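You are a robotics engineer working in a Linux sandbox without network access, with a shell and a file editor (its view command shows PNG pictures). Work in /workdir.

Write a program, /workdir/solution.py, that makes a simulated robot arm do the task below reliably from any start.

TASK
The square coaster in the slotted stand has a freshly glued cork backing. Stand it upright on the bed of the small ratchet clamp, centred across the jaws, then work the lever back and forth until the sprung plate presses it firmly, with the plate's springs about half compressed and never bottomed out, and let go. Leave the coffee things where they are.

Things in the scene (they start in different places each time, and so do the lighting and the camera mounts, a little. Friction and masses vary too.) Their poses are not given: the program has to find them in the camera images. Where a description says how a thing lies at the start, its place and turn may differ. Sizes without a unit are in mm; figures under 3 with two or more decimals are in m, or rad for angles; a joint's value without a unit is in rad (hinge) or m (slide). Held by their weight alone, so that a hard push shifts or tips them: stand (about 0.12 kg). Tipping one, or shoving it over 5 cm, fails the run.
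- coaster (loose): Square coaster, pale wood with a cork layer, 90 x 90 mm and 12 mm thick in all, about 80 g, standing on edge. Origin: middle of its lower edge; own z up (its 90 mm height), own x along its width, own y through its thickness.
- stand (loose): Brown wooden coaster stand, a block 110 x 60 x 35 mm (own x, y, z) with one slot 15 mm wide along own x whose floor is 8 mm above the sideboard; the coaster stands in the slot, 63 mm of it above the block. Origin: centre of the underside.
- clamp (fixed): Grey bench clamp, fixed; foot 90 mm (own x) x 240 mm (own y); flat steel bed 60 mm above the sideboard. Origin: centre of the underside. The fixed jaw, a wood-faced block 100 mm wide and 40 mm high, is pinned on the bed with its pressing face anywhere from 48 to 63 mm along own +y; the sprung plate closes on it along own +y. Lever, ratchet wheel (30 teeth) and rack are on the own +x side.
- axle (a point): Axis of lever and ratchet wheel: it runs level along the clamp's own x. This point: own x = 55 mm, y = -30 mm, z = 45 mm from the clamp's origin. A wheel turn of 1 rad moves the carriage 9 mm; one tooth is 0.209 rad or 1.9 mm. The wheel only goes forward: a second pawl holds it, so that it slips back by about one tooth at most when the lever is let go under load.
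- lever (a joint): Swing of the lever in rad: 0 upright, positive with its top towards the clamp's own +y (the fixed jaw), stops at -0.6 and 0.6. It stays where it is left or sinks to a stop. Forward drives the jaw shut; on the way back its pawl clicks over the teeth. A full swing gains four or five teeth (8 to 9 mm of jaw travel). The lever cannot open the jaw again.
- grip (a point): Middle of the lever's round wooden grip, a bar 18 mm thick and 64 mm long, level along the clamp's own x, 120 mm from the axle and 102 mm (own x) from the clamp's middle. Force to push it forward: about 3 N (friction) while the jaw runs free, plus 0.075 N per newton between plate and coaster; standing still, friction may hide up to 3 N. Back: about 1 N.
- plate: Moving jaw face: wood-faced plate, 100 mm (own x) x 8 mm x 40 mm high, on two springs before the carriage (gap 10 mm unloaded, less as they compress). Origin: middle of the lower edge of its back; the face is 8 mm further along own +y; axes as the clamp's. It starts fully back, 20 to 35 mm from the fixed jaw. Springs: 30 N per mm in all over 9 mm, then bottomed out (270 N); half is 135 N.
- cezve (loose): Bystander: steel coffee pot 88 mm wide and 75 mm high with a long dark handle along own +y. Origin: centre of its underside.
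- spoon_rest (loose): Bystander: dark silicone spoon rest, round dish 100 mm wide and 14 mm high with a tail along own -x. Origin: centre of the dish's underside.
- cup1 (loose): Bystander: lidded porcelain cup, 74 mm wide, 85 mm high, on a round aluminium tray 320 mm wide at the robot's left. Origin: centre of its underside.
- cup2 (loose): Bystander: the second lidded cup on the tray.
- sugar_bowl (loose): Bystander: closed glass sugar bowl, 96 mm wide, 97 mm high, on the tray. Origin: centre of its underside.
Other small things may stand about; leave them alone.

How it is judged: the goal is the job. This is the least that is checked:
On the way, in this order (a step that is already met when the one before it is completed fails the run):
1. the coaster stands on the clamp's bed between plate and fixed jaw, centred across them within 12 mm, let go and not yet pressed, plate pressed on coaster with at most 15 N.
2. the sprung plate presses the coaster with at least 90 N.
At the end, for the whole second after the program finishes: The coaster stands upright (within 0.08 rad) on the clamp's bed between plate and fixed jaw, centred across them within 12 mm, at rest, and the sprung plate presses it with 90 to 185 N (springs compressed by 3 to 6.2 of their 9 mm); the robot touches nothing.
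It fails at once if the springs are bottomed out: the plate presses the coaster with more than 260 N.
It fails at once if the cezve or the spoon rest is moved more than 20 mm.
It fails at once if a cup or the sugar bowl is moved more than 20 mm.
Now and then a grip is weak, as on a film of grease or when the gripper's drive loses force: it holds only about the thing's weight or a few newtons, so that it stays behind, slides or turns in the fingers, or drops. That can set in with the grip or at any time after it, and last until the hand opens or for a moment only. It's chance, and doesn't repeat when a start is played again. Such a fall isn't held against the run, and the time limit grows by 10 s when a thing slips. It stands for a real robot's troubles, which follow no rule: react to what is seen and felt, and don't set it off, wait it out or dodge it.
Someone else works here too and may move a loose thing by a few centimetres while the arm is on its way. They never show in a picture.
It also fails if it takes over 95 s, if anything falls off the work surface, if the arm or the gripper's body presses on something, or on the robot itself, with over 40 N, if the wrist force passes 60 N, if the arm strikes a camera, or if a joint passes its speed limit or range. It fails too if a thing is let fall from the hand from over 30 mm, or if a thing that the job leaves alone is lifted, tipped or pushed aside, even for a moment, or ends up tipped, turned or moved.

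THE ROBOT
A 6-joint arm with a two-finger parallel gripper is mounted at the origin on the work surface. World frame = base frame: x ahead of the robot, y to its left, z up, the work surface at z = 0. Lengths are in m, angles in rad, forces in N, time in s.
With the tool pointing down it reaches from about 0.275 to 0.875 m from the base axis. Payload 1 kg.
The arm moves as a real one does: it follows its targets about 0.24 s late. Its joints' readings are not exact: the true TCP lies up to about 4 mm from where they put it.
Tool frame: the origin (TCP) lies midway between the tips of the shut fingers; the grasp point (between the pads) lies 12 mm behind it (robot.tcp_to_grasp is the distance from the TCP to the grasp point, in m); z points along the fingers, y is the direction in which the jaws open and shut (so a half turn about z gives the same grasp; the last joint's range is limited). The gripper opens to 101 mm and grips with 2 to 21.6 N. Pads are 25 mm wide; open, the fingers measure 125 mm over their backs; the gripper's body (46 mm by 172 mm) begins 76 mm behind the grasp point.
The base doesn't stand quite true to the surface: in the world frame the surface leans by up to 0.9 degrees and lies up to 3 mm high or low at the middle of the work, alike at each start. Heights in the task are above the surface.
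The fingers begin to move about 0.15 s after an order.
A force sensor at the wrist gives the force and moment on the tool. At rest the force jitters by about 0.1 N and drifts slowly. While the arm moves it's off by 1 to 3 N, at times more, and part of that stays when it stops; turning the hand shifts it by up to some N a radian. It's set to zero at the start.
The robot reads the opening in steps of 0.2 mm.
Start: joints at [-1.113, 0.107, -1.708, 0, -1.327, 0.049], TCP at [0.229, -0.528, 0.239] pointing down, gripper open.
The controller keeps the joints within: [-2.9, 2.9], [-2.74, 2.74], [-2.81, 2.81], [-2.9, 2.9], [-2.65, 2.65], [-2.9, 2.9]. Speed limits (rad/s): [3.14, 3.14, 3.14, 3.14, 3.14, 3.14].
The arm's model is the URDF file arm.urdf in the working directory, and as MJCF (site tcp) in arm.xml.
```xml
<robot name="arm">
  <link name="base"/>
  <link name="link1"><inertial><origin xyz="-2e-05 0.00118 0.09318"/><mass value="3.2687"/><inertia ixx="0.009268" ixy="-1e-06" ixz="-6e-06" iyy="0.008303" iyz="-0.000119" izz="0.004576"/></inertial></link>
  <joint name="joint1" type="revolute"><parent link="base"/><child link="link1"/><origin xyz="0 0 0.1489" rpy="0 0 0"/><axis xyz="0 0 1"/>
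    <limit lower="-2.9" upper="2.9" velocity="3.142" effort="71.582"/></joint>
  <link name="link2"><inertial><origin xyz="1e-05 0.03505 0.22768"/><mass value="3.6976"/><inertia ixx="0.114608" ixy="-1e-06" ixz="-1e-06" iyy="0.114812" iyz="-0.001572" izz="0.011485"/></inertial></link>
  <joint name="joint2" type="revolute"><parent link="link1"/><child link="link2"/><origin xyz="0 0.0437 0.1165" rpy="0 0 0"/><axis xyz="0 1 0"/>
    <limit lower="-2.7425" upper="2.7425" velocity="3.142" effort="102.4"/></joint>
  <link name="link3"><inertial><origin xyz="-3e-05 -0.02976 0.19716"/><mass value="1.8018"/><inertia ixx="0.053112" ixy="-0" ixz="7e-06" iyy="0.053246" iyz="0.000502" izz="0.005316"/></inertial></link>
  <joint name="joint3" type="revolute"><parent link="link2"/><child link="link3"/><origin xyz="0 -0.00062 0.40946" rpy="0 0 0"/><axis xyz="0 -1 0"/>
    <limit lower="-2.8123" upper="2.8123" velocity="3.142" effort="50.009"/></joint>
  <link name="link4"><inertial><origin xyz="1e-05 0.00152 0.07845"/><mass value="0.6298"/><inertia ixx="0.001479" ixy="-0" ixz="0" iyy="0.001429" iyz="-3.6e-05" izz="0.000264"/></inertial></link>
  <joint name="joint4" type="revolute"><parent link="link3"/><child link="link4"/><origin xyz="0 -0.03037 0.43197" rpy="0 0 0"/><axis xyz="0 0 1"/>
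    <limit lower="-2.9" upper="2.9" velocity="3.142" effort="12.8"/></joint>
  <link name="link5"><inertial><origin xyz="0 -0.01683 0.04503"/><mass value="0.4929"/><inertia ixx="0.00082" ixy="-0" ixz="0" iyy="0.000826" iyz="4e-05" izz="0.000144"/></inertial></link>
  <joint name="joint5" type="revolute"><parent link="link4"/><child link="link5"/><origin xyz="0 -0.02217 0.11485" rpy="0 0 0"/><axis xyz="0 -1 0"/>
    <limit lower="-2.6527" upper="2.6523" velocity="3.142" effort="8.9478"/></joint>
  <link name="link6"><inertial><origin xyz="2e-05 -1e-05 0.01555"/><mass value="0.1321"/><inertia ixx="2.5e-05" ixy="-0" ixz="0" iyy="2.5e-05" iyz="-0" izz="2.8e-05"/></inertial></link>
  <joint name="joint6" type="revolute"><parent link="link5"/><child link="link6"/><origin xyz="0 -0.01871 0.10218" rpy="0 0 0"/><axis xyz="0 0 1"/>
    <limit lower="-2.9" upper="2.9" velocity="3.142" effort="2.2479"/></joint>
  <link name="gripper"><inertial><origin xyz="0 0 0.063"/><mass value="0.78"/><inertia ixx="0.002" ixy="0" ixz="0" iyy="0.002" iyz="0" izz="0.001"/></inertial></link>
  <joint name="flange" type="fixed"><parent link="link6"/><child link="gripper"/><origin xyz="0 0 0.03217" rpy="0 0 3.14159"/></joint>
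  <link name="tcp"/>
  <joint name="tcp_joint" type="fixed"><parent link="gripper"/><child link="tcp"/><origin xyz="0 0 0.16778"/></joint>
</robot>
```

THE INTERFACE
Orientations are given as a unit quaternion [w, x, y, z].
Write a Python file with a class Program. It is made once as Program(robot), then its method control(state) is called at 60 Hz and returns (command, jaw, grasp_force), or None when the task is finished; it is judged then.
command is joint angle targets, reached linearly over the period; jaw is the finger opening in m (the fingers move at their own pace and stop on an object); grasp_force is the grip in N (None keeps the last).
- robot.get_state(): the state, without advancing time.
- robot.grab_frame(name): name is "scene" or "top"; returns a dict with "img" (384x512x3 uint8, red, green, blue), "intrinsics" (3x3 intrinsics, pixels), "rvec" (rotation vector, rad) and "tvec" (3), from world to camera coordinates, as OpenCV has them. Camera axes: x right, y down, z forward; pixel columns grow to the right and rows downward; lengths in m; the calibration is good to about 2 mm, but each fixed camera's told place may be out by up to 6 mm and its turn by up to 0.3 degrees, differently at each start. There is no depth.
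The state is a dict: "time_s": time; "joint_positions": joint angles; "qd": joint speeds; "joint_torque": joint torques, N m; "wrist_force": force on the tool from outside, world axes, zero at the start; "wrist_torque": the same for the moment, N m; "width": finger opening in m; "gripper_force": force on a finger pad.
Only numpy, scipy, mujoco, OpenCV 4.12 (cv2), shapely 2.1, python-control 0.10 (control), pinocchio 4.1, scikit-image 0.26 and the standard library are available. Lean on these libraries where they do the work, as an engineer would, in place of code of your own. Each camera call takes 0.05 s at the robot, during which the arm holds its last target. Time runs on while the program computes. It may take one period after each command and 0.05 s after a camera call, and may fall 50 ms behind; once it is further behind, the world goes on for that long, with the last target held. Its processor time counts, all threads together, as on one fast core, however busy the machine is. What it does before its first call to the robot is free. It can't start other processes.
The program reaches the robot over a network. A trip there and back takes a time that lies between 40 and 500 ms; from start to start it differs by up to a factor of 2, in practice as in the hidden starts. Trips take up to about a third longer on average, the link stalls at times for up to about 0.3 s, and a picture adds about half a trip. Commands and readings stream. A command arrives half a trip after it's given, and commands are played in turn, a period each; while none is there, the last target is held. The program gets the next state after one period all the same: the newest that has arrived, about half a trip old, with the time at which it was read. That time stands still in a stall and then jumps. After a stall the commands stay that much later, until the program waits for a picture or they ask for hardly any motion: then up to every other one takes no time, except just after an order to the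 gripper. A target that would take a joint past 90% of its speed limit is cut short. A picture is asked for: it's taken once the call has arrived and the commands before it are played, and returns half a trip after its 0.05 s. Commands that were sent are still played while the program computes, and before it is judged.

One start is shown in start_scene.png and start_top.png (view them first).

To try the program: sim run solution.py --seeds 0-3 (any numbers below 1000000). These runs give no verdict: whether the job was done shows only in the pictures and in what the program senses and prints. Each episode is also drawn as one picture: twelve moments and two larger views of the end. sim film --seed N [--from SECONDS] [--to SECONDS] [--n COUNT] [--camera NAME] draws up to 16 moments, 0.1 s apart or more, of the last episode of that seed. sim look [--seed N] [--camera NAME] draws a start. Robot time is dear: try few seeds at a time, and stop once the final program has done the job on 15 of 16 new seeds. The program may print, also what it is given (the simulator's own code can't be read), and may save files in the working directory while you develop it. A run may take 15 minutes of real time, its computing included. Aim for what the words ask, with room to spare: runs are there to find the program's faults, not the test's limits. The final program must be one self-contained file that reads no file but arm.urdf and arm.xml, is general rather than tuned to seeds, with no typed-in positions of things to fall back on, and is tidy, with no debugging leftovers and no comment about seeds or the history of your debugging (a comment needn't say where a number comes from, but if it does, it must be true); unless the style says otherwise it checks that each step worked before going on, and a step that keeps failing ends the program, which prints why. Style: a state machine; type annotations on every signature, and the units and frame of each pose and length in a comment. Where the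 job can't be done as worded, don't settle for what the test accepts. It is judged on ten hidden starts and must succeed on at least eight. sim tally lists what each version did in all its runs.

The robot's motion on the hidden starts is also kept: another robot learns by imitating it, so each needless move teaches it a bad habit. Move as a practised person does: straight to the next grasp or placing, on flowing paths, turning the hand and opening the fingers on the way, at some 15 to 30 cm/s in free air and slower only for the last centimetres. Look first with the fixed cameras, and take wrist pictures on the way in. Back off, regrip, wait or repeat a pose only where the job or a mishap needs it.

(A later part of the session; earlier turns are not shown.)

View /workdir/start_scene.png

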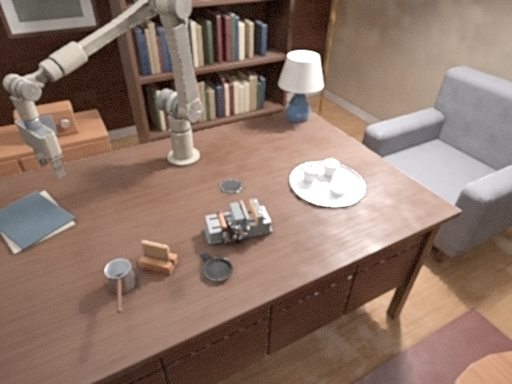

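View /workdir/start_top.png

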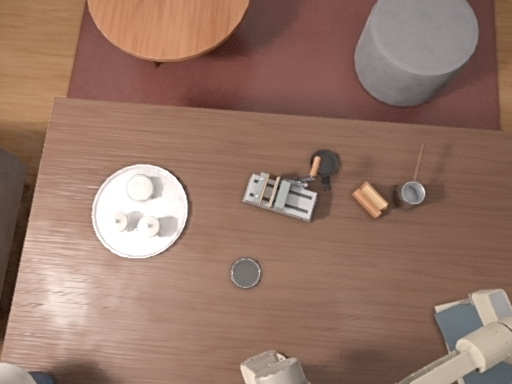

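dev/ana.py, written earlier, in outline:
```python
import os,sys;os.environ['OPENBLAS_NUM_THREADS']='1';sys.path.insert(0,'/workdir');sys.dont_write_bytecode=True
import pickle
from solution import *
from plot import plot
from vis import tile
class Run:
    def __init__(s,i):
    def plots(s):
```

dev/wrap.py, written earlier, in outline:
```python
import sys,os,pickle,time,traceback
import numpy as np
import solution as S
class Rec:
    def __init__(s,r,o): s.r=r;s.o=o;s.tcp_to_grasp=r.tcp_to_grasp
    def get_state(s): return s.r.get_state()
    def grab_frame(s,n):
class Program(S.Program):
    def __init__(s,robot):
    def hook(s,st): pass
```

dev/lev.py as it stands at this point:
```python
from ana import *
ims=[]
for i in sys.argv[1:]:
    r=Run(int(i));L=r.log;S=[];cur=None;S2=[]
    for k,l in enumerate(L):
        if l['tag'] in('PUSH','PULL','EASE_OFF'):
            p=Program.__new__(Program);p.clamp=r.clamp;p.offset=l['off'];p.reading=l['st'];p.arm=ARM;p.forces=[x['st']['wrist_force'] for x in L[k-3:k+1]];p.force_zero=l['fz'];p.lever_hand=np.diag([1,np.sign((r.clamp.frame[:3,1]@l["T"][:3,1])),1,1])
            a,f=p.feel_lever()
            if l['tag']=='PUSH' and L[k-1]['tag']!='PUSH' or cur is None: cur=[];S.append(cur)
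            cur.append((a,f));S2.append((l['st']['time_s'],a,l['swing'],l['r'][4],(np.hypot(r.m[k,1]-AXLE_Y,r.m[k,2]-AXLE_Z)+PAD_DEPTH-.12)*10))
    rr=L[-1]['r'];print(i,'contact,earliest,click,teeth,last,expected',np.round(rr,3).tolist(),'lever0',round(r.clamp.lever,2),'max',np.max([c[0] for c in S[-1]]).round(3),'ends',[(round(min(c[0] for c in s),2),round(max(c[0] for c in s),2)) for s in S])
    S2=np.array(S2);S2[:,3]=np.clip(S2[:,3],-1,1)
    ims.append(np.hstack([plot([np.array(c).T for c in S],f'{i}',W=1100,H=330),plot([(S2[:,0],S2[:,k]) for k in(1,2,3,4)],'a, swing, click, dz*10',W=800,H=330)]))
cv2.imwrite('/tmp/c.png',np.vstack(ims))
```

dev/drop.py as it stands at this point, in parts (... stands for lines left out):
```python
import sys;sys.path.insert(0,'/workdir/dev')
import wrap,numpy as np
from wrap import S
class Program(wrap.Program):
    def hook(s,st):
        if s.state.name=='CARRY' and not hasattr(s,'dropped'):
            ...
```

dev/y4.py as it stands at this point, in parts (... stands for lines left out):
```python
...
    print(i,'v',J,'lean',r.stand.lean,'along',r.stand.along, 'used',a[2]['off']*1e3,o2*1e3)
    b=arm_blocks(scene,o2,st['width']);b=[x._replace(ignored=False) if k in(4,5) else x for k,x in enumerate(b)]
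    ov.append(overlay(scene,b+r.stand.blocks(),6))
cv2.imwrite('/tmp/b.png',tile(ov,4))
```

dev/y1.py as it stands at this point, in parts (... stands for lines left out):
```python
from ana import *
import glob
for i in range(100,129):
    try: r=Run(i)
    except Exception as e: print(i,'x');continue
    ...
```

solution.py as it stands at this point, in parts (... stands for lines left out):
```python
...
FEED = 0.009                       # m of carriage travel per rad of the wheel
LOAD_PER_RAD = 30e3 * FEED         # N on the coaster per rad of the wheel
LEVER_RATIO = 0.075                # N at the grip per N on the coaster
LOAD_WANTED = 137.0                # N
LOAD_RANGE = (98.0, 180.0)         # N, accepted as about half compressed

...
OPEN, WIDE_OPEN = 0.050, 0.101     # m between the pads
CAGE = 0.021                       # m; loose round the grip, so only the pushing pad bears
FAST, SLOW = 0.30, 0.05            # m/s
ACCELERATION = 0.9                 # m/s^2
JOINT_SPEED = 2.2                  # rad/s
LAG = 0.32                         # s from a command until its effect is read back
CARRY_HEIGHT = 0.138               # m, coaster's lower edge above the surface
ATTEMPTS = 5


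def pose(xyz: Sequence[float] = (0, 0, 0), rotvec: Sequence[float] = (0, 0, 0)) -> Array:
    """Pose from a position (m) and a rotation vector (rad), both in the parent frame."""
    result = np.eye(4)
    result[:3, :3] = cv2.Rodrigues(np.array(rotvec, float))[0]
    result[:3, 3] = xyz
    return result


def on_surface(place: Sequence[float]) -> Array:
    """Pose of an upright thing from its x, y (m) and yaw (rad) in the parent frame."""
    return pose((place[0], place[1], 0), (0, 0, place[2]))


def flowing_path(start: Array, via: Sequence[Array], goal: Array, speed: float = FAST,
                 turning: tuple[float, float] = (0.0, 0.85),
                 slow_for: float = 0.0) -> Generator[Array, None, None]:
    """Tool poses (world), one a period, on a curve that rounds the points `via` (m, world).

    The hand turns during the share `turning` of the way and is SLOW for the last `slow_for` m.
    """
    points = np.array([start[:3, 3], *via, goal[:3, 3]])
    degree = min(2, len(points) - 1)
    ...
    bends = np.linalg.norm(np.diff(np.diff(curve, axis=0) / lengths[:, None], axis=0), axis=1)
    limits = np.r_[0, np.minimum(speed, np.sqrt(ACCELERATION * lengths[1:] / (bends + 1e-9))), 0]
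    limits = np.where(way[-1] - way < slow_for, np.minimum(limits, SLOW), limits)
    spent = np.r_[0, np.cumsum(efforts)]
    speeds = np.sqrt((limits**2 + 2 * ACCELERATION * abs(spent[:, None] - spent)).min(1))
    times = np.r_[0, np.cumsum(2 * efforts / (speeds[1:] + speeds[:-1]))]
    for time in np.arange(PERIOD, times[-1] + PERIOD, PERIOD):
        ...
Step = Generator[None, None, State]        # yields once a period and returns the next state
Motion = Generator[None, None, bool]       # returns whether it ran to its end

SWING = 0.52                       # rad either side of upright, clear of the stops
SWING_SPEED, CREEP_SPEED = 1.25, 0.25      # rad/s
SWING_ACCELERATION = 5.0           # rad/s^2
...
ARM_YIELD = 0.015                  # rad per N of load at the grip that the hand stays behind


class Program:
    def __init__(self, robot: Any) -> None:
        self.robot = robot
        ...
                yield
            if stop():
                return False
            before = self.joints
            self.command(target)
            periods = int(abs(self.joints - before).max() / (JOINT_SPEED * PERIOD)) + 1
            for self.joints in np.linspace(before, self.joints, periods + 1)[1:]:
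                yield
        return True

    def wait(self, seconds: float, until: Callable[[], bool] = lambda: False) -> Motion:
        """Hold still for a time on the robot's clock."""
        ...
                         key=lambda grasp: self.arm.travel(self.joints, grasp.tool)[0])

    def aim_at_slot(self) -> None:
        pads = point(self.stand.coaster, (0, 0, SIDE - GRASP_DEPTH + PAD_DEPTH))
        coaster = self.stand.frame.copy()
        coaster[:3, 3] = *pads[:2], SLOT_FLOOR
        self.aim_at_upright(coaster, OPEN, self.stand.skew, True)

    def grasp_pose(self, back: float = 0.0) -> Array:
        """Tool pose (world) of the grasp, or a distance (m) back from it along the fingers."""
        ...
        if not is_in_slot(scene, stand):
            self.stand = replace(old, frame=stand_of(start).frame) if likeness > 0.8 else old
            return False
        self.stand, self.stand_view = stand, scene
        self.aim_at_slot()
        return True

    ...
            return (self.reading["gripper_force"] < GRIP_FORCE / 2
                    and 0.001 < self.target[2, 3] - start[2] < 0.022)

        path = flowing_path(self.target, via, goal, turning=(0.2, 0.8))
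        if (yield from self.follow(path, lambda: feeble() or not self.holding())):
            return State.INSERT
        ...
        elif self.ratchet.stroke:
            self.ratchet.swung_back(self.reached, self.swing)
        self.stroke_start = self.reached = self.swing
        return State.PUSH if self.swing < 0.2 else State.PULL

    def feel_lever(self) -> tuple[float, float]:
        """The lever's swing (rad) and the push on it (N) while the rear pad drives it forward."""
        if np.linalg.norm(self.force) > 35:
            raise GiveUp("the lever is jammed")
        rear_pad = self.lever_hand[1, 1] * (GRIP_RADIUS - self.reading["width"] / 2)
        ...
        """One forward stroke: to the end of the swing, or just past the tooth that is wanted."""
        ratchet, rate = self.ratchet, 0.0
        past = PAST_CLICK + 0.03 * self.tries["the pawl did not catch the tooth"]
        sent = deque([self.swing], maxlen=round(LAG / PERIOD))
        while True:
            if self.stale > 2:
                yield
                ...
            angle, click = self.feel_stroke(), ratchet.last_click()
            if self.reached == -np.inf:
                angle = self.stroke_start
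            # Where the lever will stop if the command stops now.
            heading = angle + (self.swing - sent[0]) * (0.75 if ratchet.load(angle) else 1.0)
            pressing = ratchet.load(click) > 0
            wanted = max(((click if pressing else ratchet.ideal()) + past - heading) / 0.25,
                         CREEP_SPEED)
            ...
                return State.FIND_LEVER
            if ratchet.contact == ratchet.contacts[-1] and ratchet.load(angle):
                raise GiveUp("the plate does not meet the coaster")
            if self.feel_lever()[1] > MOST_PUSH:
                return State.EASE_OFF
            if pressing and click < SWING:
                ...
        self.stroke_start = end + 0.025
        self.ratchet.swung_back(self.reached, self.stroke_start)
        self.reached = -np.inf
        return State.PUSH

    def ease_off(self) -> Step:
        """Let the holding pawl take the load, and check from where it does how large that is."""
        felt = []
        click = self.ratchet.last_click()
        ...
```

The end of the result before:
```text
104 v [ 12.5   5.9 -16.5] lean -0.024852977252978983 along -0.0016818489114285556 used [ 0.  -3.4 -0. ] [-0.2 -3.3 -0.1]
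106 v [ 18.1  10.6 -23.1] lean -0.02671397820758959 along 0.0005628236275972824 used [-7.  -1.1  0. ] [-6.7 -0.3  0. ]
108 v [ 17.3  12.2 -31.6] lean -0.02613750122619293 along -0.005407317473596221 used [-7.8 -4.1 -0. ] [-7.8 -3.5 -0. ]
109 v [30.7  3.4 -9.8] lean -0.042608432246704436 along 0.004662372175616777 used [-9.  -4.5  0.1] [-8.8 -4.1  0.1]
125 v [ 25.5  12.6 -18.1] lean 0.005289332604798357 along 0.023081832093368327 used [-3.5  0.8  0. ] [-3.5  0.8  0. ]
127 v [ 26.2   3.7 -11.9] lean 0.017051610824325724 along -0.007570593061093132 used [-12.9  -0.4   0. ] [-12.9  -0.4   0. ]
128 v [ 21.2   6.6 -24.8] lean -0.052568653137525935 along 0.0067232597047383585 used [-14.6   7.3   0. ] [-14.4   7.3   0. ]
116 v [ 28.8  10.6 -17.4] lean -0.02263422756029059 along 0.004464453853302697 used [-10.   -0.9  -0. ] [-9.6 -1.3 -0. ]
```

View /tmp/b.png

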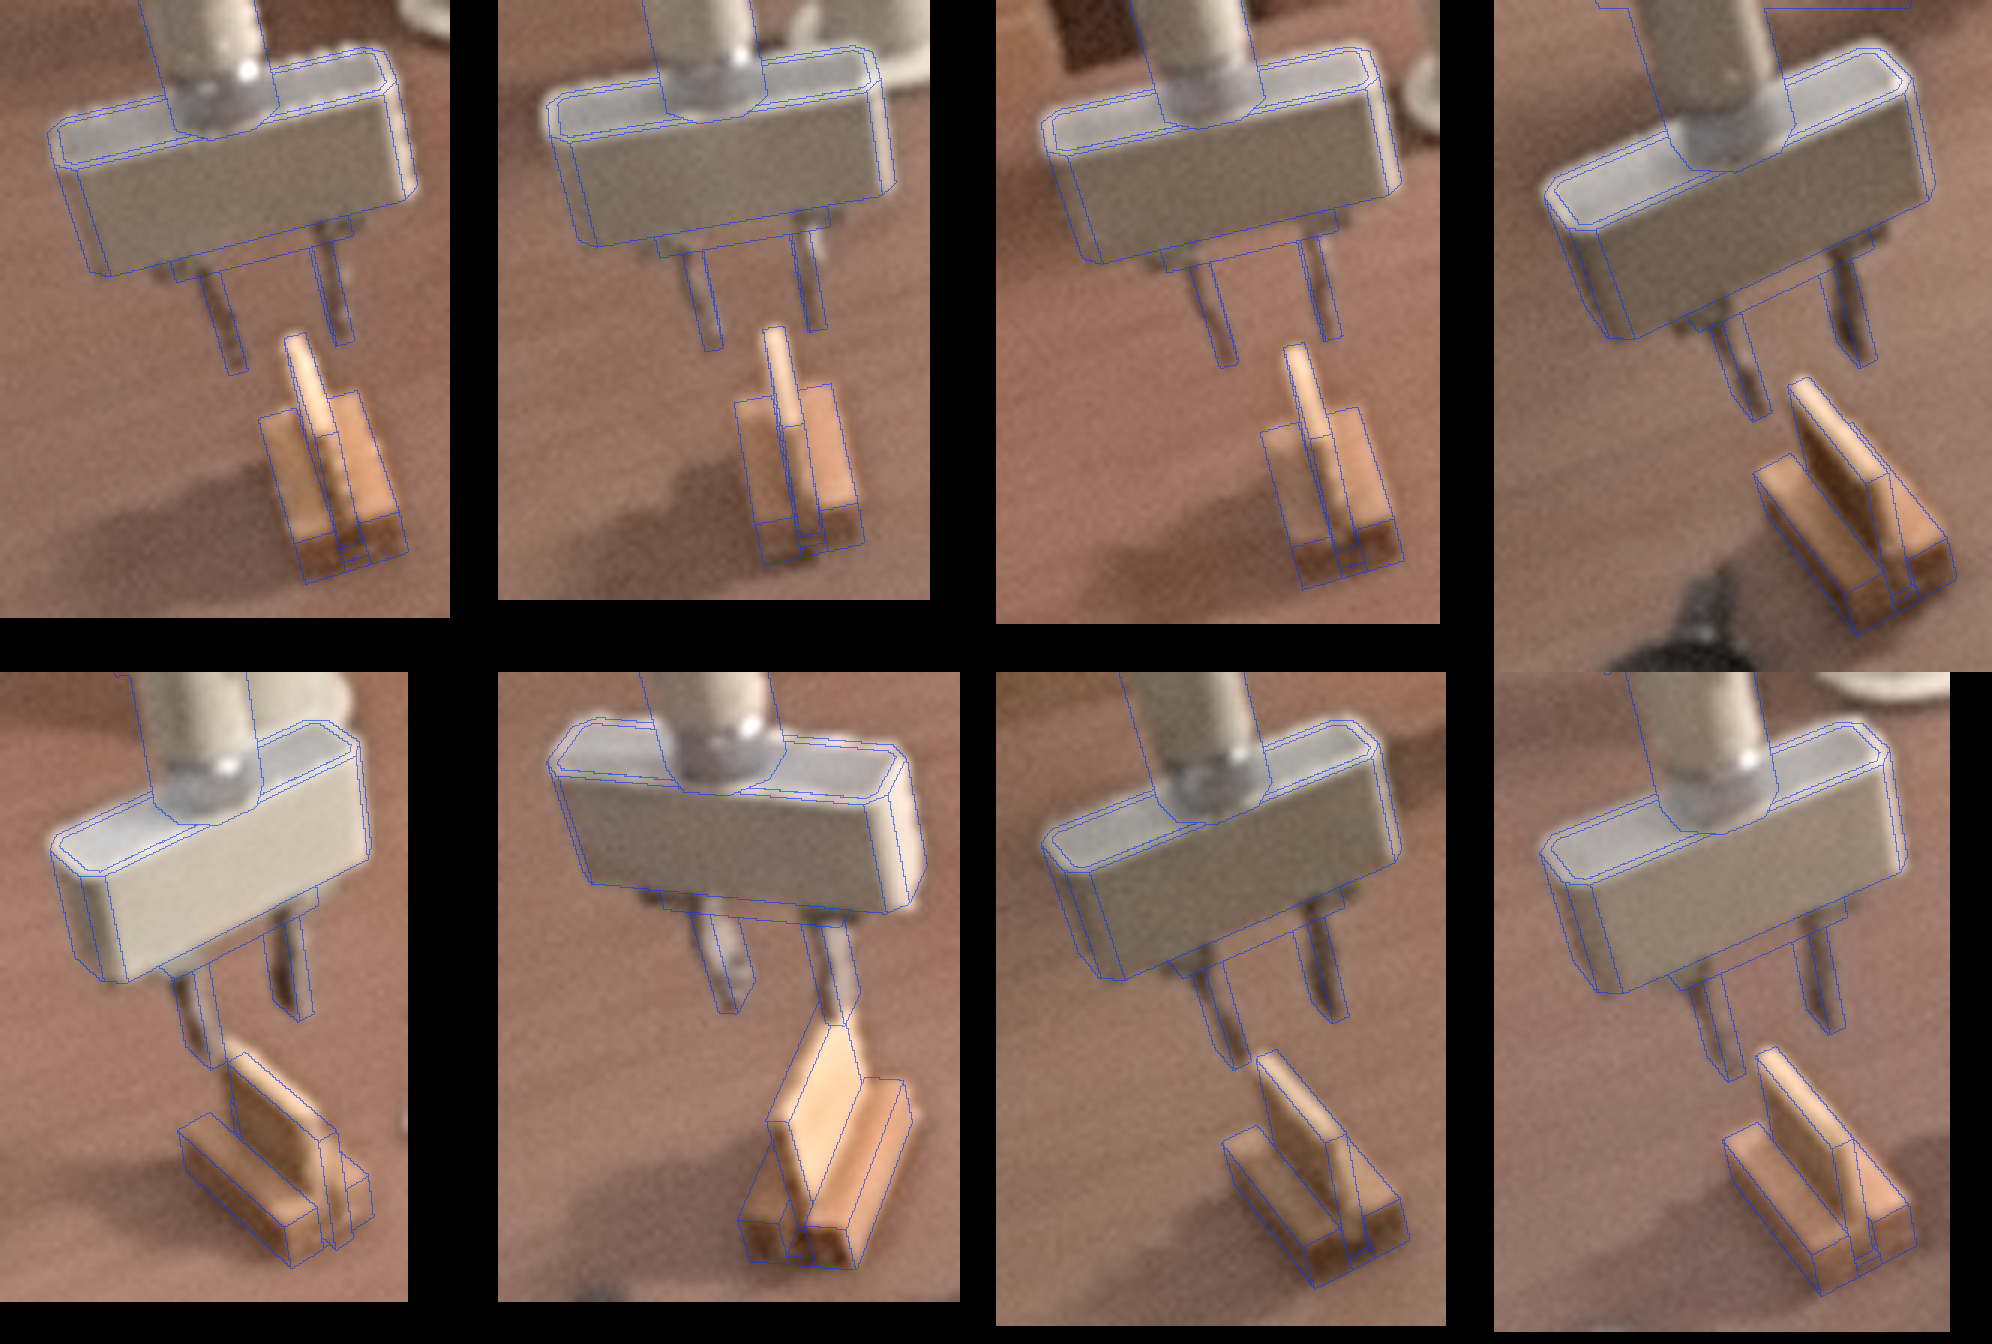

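```bash
cd /workdir/dev && cat > y5.py <<'E'
from ana import *
import time
for i in (102,104,105,106,108,109,110,112,113,114,125,127,128):
    r=Run(i)
    tag,(top,scene),l=[x for x in r.looks if x[0]=='INSERT'][0]
    off=measure_hand(scene,top,.012);held=l['held'];out=[]
    t=time.time()
    for sl in ((0,0,0),(.01,0,0),(-.01,0,0),(.02,0,0),(-.02,0,0),(0,.01,0)):
        b=[coaster_block(pose(off)@scene.links[-1]@slipped(held,np.array(sl))),*hiding(arm_blocks(scene,off,.012))]
        out.append(Patch(scene,b).best_shift(b,7).tolist())
    dt=(time.time()-t)/6
    o2=[]
    for sl in (0,.01,-.01,.02,-.02):
        h=slipped(held,np.array((sl,0,0)));A=hiding(arm_blocks(scene,off,.012))
        m=lambda x:[coaster_block(pose(off)@scene.links[-1]@slipped(h,np.array((x,0,0)))),*A]
        p=Patch(scene,m(-.02)+m(.02)[:1]); 
        xs=np.arange(-.024,.0241,.004)
        c=[Patch(scene,m(x)).misfit(m(x)) for x in xs] if sl==0 else None
        if c: o2=np.round(c,2).tolist()
    print(i,out,'%.0fms'%(dt*1e3),o2)
E
python y5.py
```

```text
102 [[0, -1], [-1, -2], [1, 0], [-2, -3], [2, 1], [0, -3]] 7ms [0.64, 0.69, 0.63, 0.56, 0.49, 0.38, 0.3, 0.37, 0.51, 0.67, 0.84, 0.94, 1.06]
104 [[-1, 1], [-1, -1], [-1, 3], [-2, -3], [0, 4], [-1, -1]] 6ms [0.35, 0.36, 0.37, 0.41, 0.41, 0.4, 0.39, 0.39, 0.41, 0.47, 0.5, 0.52, 0.55]
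105 [[0, 0], [-1, -1], [1, 1], [-3, -3], [3, 2], [0, -2]] 7ms [0.6, 0.61, 0.67, 0.72, 0.59, 0.45, 0.26, 0.34, 0.58, 0.77, 0.91, 0.96, 0.97]
106 [[-1, -6], [-2, -7], [-1, -5], [-2, -7], [0, -5], [-1, -7]] 5ms [0.2, 0.23, 0.25, 0.27, 0.27, 0.29, 0.28, 0.29, 0.29, 0.29, 0.32, 0.32, 0.34]
108 [[-1, -1], [-3, -4], [0, 0], [-4, -6], [2, 2], [-1, -4]] 7ms [0.51, 0.46, 0.41, 0.37, 0.36, 0.35, 0.33, 0.34, 0.37, 0.4, 0.51, 0.58, 0.69]
109 [[-1, -1], [-2, -3], [1, 1], [-4, -5], [3, 3], [-1, -4]] 12ms [0.87, 0.81, 0.72, 0.58, 0.46, 0.44, 0.41, 0.4, 0.36, 0.38, 0.43, 0.56, 0.68]
110 [[-2, -4], [-2, -5], [-1, -1], [-3, -7], [-1, 0], [-2, -6]] 5ms [0.43, 0.42, 0.46, 0.51, 0.5, 0.5, 0.49, 0.48, 0.47, 0.45, 0.46, 0.48, 0.5]
112 [[0, -1], [-2, -2], [1, 0], [-3, -3], [3, 1], [0, -3]] 7ms [0.56, 0.58, 0.5, 0.4, 0.35, 0.33, 0.29, 0.28, 0.34, 0.49, 0.58, 0.62, 0.7]
113 [[-1, -1], [-2, -2], [1, 0], [-4, -3], [4, 2], [0, -3]] 9ms [0.53, 0.59, 0.67, 0.66, 0.58, 0.5, 0.5, 0.6, 0.76, 0.86, 0.88, 0.89, 0.92]
114 [[-1, -1], [-2, -3], [-1, 0], [-2, -4], [0, 2], [-1, -3]] 6ms [0.26, 0.27, 0.3, 0.33, 0.34, 0.36, 0.38, 0.39, 0.43, 0.46, 0.48, 0.51, 0.53]
125 [[0, 0], [-1, -1], [1, 1], [-2, -2], [2, 3], [0, -2]] 7ms [0.57, 0.53, 0.6, 0.58, 0.49, 0.39, 0.3, 0.31, 0.41, 0.56, 0.68, 0.81, 0.87]
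127 [[-4, -7], [0, -3], [-3, -6], [-1, -4], [-2, -5], [1, -2]] 5ms [0.56, 0.67, 0.63, 0.59, 0.57, 0.55, 0.5, 0.46, 0.42, 0.42, 0.43, 0.47, 0.52]
128 [[-2, -2], [-3, -3], [1, -7], [-4, -5], [2, -7], [-1, -4]] 6ms [0.46, 0.46, 0.36, 0.34, 0.37, 0.42, 0.42, 0.45, 0.48, 0.51, 0.58, 0.66, 0.77]
```

```bash
cd /workdir && cp solution.py dev/sol_v8.py && cat > /tmp/e1.py <<'E'
exec(open('/workdir/dev/ed.py').read())
# constants
rep("LOAD_WANTED = 137.0 ","LOAD_WANTED = 135.0 ")
rep("""ACCELERATION = 0.9                 # m/s^2
""","""ACCELERATION, GENTLE = 0.9, 0.35   # m/s^2
""")
rep("""LAG = 0.32                         # s from a command until its effect is read back
""","""LAG = 0.32                         # s from a command until its effect is read back
LAG_RANGE = (0.2, 1.2)             # s; stalls of the link lengthen it
""")
between("SWING = 0.52 ","class Program:","\n")
rep("""ATTEMPTS = 5
""","""ATTEMPTS = 5

# Working the lever.
SWING = 0.52                       # rad either side of upright, clear of the stops
SWING_SPEED = 1.25                 # rad/s
CREEP_SPEED = 0.25                 # rad/s
SWING_ACCELERATION = 5.0           # rad/s^2
PAST_CLICK = 0.085                 # rad
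MOST_PUSH = 21.5                   # N at the grip, well short of bottoming the springs
UNREAD_FLEX = 0.0023               # rad per N of push that the joint readings do not show
ARM_YIELD = 0.012                  # rad per N of push that the lever stays behind the command
""")
# path
rep("""                 turning: tuple[float, float] = (0.0, 0.85),
                 slow_for: float = 0.0) -> Generator[Array, None, None]:""",
"""                 turning: tuple[float, float] = (0.0, 0.85), slow_for: float = 0.0,
                 gentle_for: float = 0.0) -> Generator[Array, None, None]:""")
rep("""    The hand turns during the share `turning` of the way and is SLOW for the last `slow_for` m.
""","""    The hand turns during the share `turning` of the way. It goes at `speed` (m/s), gathering it
    gently over the first `gentle_for` m, and is SLOW for the last `slow_for` m.
""")
rep("""    spent = np.r_[0, np.cumsum(efforts)]
""","""    limits = np.where(way < gentle_for, np.minimum(limits, np.sqrt(2 * GENTLE * way)), limits)
    spent = np.r_[0, np.cumsum(efforts)]
""")
rep("flowing_path(self.target, via, goal, turning=(0.2, 0.8))","flowing_path(self.target, via, goal, turning=(0.2, 0.8), gentle_for=0.015)")
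rep("""        pads = point(self.stand.coaster, (0, 0, SIDE - GRASP_DEPTH + PAD_DEPTH))
        coaster = self.stand.frame.copy()
        coaster[:3, 3] = *pads[:2], SLOT_FLOOR
        self.aim_at_upright(coaster, OPEN, self.stand.skew, True)
""","""        \"\"\"Aim at the middle of the slot, where the pads will set a leaning coaster upright.\"\"\"
        self.aim_at_upright(replace(self.stand, lean=0.0).coaster, OPEN, self.stand.skew, True)
""")
# push
rep("""        sent = deque([self.swing], maxlen=round(LAG / PERIOD))
""","""        shortest, longest = (round(lag / PERIOD) for lag in LAG_RANGE)
        sent = [self.swing] * longest
""")
rep("""            # Where the lever will stop if the command stops now.
            heading = angle + (self.swing - sent[0]) * (0.75 if ratchet.load(angle) else 1.0)
""","""            push = self.feel_lever()[1]
            # Swing that is commanded but not yet made, and where that will bring the lever.
            pending = np.clip(self.swing - angle - ARM_YIELD * push,
                              self.swing - sent[-shortest], self.swing - sent[-longest])
            springs = LEVER_RATIO * LOAD_PER_RAD if ratchet.load(angle) else 0.0     # N/rad
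            heading = angle + pending / (1 + ARM_YIELD * springs)
""")
rep("if self.feel_lever()[1] > MOST_PUSH:","if push > MOST_PUSH:")
rep("""            before = self.joints
            self.command(target)
            periods = int(abs(self.joints - before).max() / (JOINT_SPEED * PERIOD)) + 1
            for self.joints in np.linspace(before, self.joints, periods + 1)[1:]:
                yield
""","""            before = self.joints
            self.command(target)
            periods = int(abs(self.joints - before).max() / (JOINT_SPEED * PERIOD)) + 1
            for joints in np.linspace(before, self.joints, periods + 1)[1:]:
                self.joints = joints
                yield
""")
rep("""            return State.PUSH
        return State.LEAVE
""","""            return State.PUSH
        if load > LOAD_RANGE[1]:
            print("That is too much, and the lever cannot open the jaw again.")
        return State.LEAVE
""")
rep("""        self.stand, self.stand_view = stand, scene
""","""        shift = np.linalg.norm(stand.frame[:3, 3] - old.frame[:3, 3])
        if shift > 0.01:
            print(f"{self.reading['time_s']:.1f} s: the stand has been moved by {shift / MM:.0f} mm")
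        self.stand, self.stand_view = stand, scene
""")
save()
E
python /tmp/e1.py && awk 'length>100{print FILENAME":"FNR": "length}' solution.py; python -m pyflakes solution.py 2>&1 | head
cat >> dev/wrap.py <<'E'
class Checked(Program):
    def leave(s):
        yield from super().leave()
        s.t_done=s.reading['time_s']
        yield from s.step_aside(far=True)
        yield from s.wait(.3)
        views=s.look(s.clamp.skew)
        ev=[S.coaster_evidence(v,s.arm_in(v),s.stand,s.clamp) for v in views]
        x=S.find_in_clamp(views,ev,s.clamp)
        print('done at %.1f'%s.t_done,'in clamp x,y mm, lean mrad',None if x is None else x*1e3,'expected y',(s.clamp.jaw-.028-.012)/2*1e3)
        return S.State.DONE
E
cat > dev/check.py <<'E'
import sys;sys.path.insert(0,'/workdir/dev')
from wrap import Checked as Program
E
sed -i 's/class Program(wrap.Program)/class Program(wrap.Checked)/' dev/drop.py
sim run dev/check.py --seeds 20-23
```

```text
solution.py:55: 102
solution.py:361: 104
solution.py:493: 101
solution.py:557: 101
solution.py:662: 103
solution.py:687: 103
solution.py:786: 107
solution.py:1180: 103
solution.py:1187: 101
solution.py:1204: 101
solution.py:1240: 103
solution.py:1359: 102
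solution.py:1393: 104
solution.py:1539: 105
solution.py:1559: 103
seed 20: ran (21.72 s, 0.55 s of it while the program computed)
  peaks (forces smoothed over 0.04 s; joint_speed as a share of its limit): {'wrist_N': 13.2, 'joint_speed': 0.46}
  printed:
    The plate presses with about 110 N.
    done at 16.9 in clamp x,y mm, lean mrad [ -0.1   2.8 -31.9] expected y 4.727868967114509
    id 132 APPROACH@0.0 DESCEND@2.0 CLOSE@3.0 CARRY@3.5 INSERT@6.2 RELEASE@8.5 TAKE_LEVER@8.9 PULL@10.8 PUSH@11.9 PULL@12.9 PUSH@14.0 EASE_OFF@15.5 LEAVE@16.2 DONE@20.0
seed 21: ran (26.74 s, 0.51 s of it while the program computed)
  peaks (forces smoothed over 0.04 s; joint_speed as a share of its limit): {'wrist_N': 16.96, 'joint_speed': 0.54}
  printed:
    The plate presses with about 156 N.
    done at 21.6 in clamp x,y mm, lean mrad [ -1.3   9.4 -26.5] expected y 11.131350348832507
    id 129 APPROACH@0.0 DESCEND@2.4 CLOSE@3.4 CARRY@3.9 INSERT@6.6 RELEASE@9.1 TAKE_LEVER@9.6 PUSH@11.7 PULL@12.7 PUSH@13.8 PULL@14.8 PUSH@15.9 PULL@17.2 PUSH@18.3 EASE_OFF@20.0 LEAVE@20.8 DONE@25.0
seed 22: ran (27.03 s, 0.42 s of it while the program computed)
  peaks (forces smoothed over 0.04 s; joint_speed as a share of its limit): {'wrist_N': 16.02, 'joint_speed': 0.46}
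  printed:
    The plate presses with about 145 N.
    done at 22.2 in clamp x,y mm, lean mrad [  1.7   7.5 -54.6] expected y 11.366317688976853
    id 130 APPROACH@0.0 DESCEND@2.6 CLOSE@3.6 CARRY@4.1 INSERT@6.6 RELEASE@9.3 TAKE_LEVER@9.8 PULL@11.6 PUSH@12.6 PULL@13.7 PUSH@14.7 PULL@15.8 PUSH@16.9 PULL@18.1 PUSH@19.2 EASE_OFF@20.7 LEAVE@21.4 DONE@25.2
seed 23: ran (26.12 s, 0.38 s of it while the program computed)
  peaks (forces smoothed over 0.04 s; joint_speed as a share of its limit): {'wrist_N': 16.89, 'joint_speed': 0.52}
  printed:
    The plate presses with about 152 N.
    done at 21.5 in clamp x,y mm, lean mrad None expected y 9.805206500547849
    id 131 APPROACH@0.0 DESCEND@2.4 CLOSE@3.4 CARRY@3.9 INSERT@6.2 RELEASE@8.8 TAKE_LEVER@9.4 PUSH@11.5 PULL@12.3 PUSH@13.4 PULL@14.5 PUSH@15.6 PULL@17.0 PUSH@18.1 EASE_OFF@19.8 LEAVE@20.7 DONE@24.4
seed 20 drawn, picture: /workdir/pics/film_54_20.png
seed 21 drawn, picture: /workdir/pics/film_54_21.png
seed 22 drawn, picture: /workdir/pics/film_54_22.png
seed 23 drawn, picture: /workdir/pics/film_54_23.png
4 run
```

View /workdir/pics/film_54_23.png

```bash
cd /workdir && sim tally | tail -2; python dev/lev.py 129 130 131 132; cd dev; sed -i 's/range(100,129)/map(int,sys.argv[1:])/' y1.py; python y1.py 129 130 131 132; cat > y6.py <<'E'
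from ana import *
ov=[]
for i in map(int,sys.argv[1:]):
    r=Run(i);tag,vs,l=r.looks[-1];c=r.clamp
    ev=[coaster_evidence(v,arm_blocks(v,l['off'],.05),r.stand,c) for v in vs]
    for v,e in zip(vs,ev):
        b=[coaster_block(c.frame@pose((0,c.jaw-.006,BED))),c.blocks(v)[-2]]
        ov.append(overlay(v,b,6));p=Patch(v,b)
        ov.append(cv2.cvtColor(cv2.resize(((e[p.corner[1]:p.corner[1]+p.height,p.corner[0]:p.corner[0]+p.width]+1)*127).astype(np.uint8),None,fx=6,fy=6,interpolation=0),cv2.COLOR_GRAY2BGR))
cv2.imwrite('/tmp/b.png',tile(ov,4))
E
python y6.py 129 130 131 132
```

View /tmp/b.png

View /tmp/c.png

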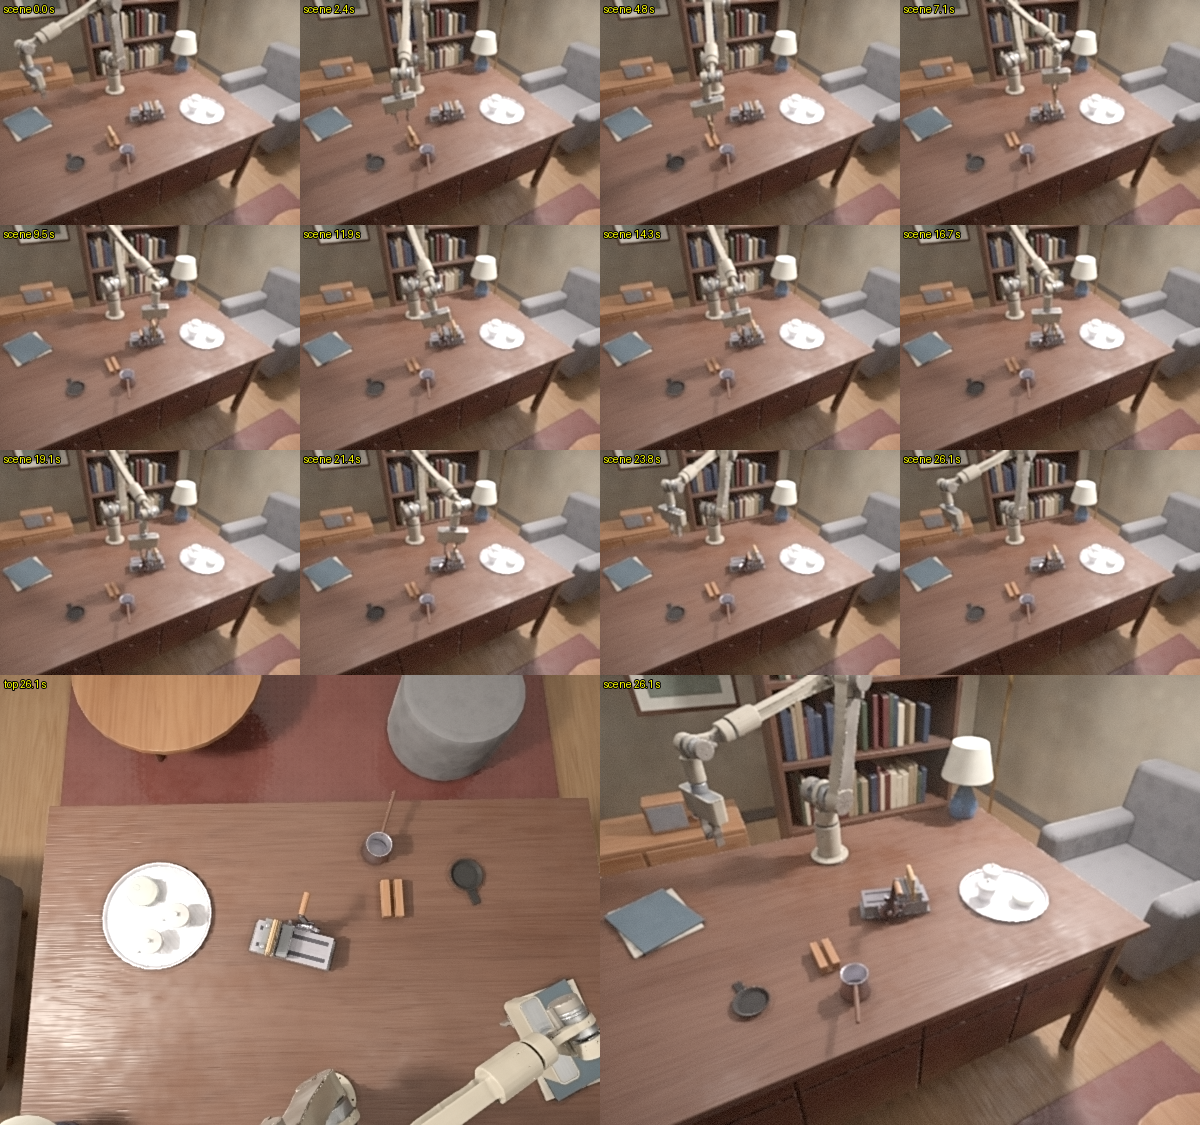

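```text
version 9, dev/check.py: 4 runs, on seeds 20-23; peak wrist force 17 N, highest fall 0 mm, largest shift of a thing to be left alone 2 mm
The program as it stands hasn't run.
129 contact,earliest,click,teeth,last,expected [2.344, 2.344, 0.02, 12.0, 0.439, 2.224] lever0 -0.34 max 0.543 ends [(-0.42, 0.51), (-0.52, 0.5), (-0.52, 0.51), (-0.52, 0.54)]
130 contact,earliest,click,teeth,last,expected [3.024, 3.024, 0.02, 16.0, 0.229, 2.984] lever0 0.37 max 0.321 ends [(-0.25, 0.35), (-0.54, 0.5), (-0.53, 0.49), (-0.53, 0.49), (-0.53, 0.32)]
131 contact,earliest,click,teeth,last,expected [2.16, 2.16, 0.02, 12.0, 0.229, 2.008] lever0 -0.26 max 0.342 ends [(-0.35, 0.51), (-0.52, 0.5), (-0.53, 0.49), (-0.53, 0.34)]
132 contact,earliest,click,teeth,last,expected [1.487, 1.479, 0.02, 8.0, 0.229, 1.703] lever0 0.55 max 0.324 ends [(-0.29, 0.54), (-0.54, 0.49), (-0.54, 0.32)]
129 swing-lever 0.190 push 16.9 ratio 0.0113 past 0.104  stand moved own [-0. -0.] yaw 0.0 off [-1.3  6.7  0. ] [2.9 3.  4.1] at [ 563.3 -294.5] yaw0 -13
130 swing-lever 0.189 push 16.2 ratio 0.0117 past 0.092  stand moved own [-1.8  1.4] yaw -0.5 off [-4.2 -6.1  0. ] [-2.6 -5.5  3.4] at [ 642.7 -271.2] yaw0 -4
131 swing-lever 0.198 push 17.2 ratio 0.0116 past 0.112  stand moved own [0.6 1.4] yaw 0.3 off [-7.1 -7.4 -0.1] [-1.4 -7.4  2.6] at [ 559.8 -210.8] yaw0 -0
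132 swing-lever 0.168 push 13.5 ratio 0.0124 past 0.095  stand moved own [0.1 0.2] yaw -0.1 off [-1.2 -7.6 -0. ] [-0.5 -7.   2.2] at [ 482.6 -396.2] yaw0 -47
```

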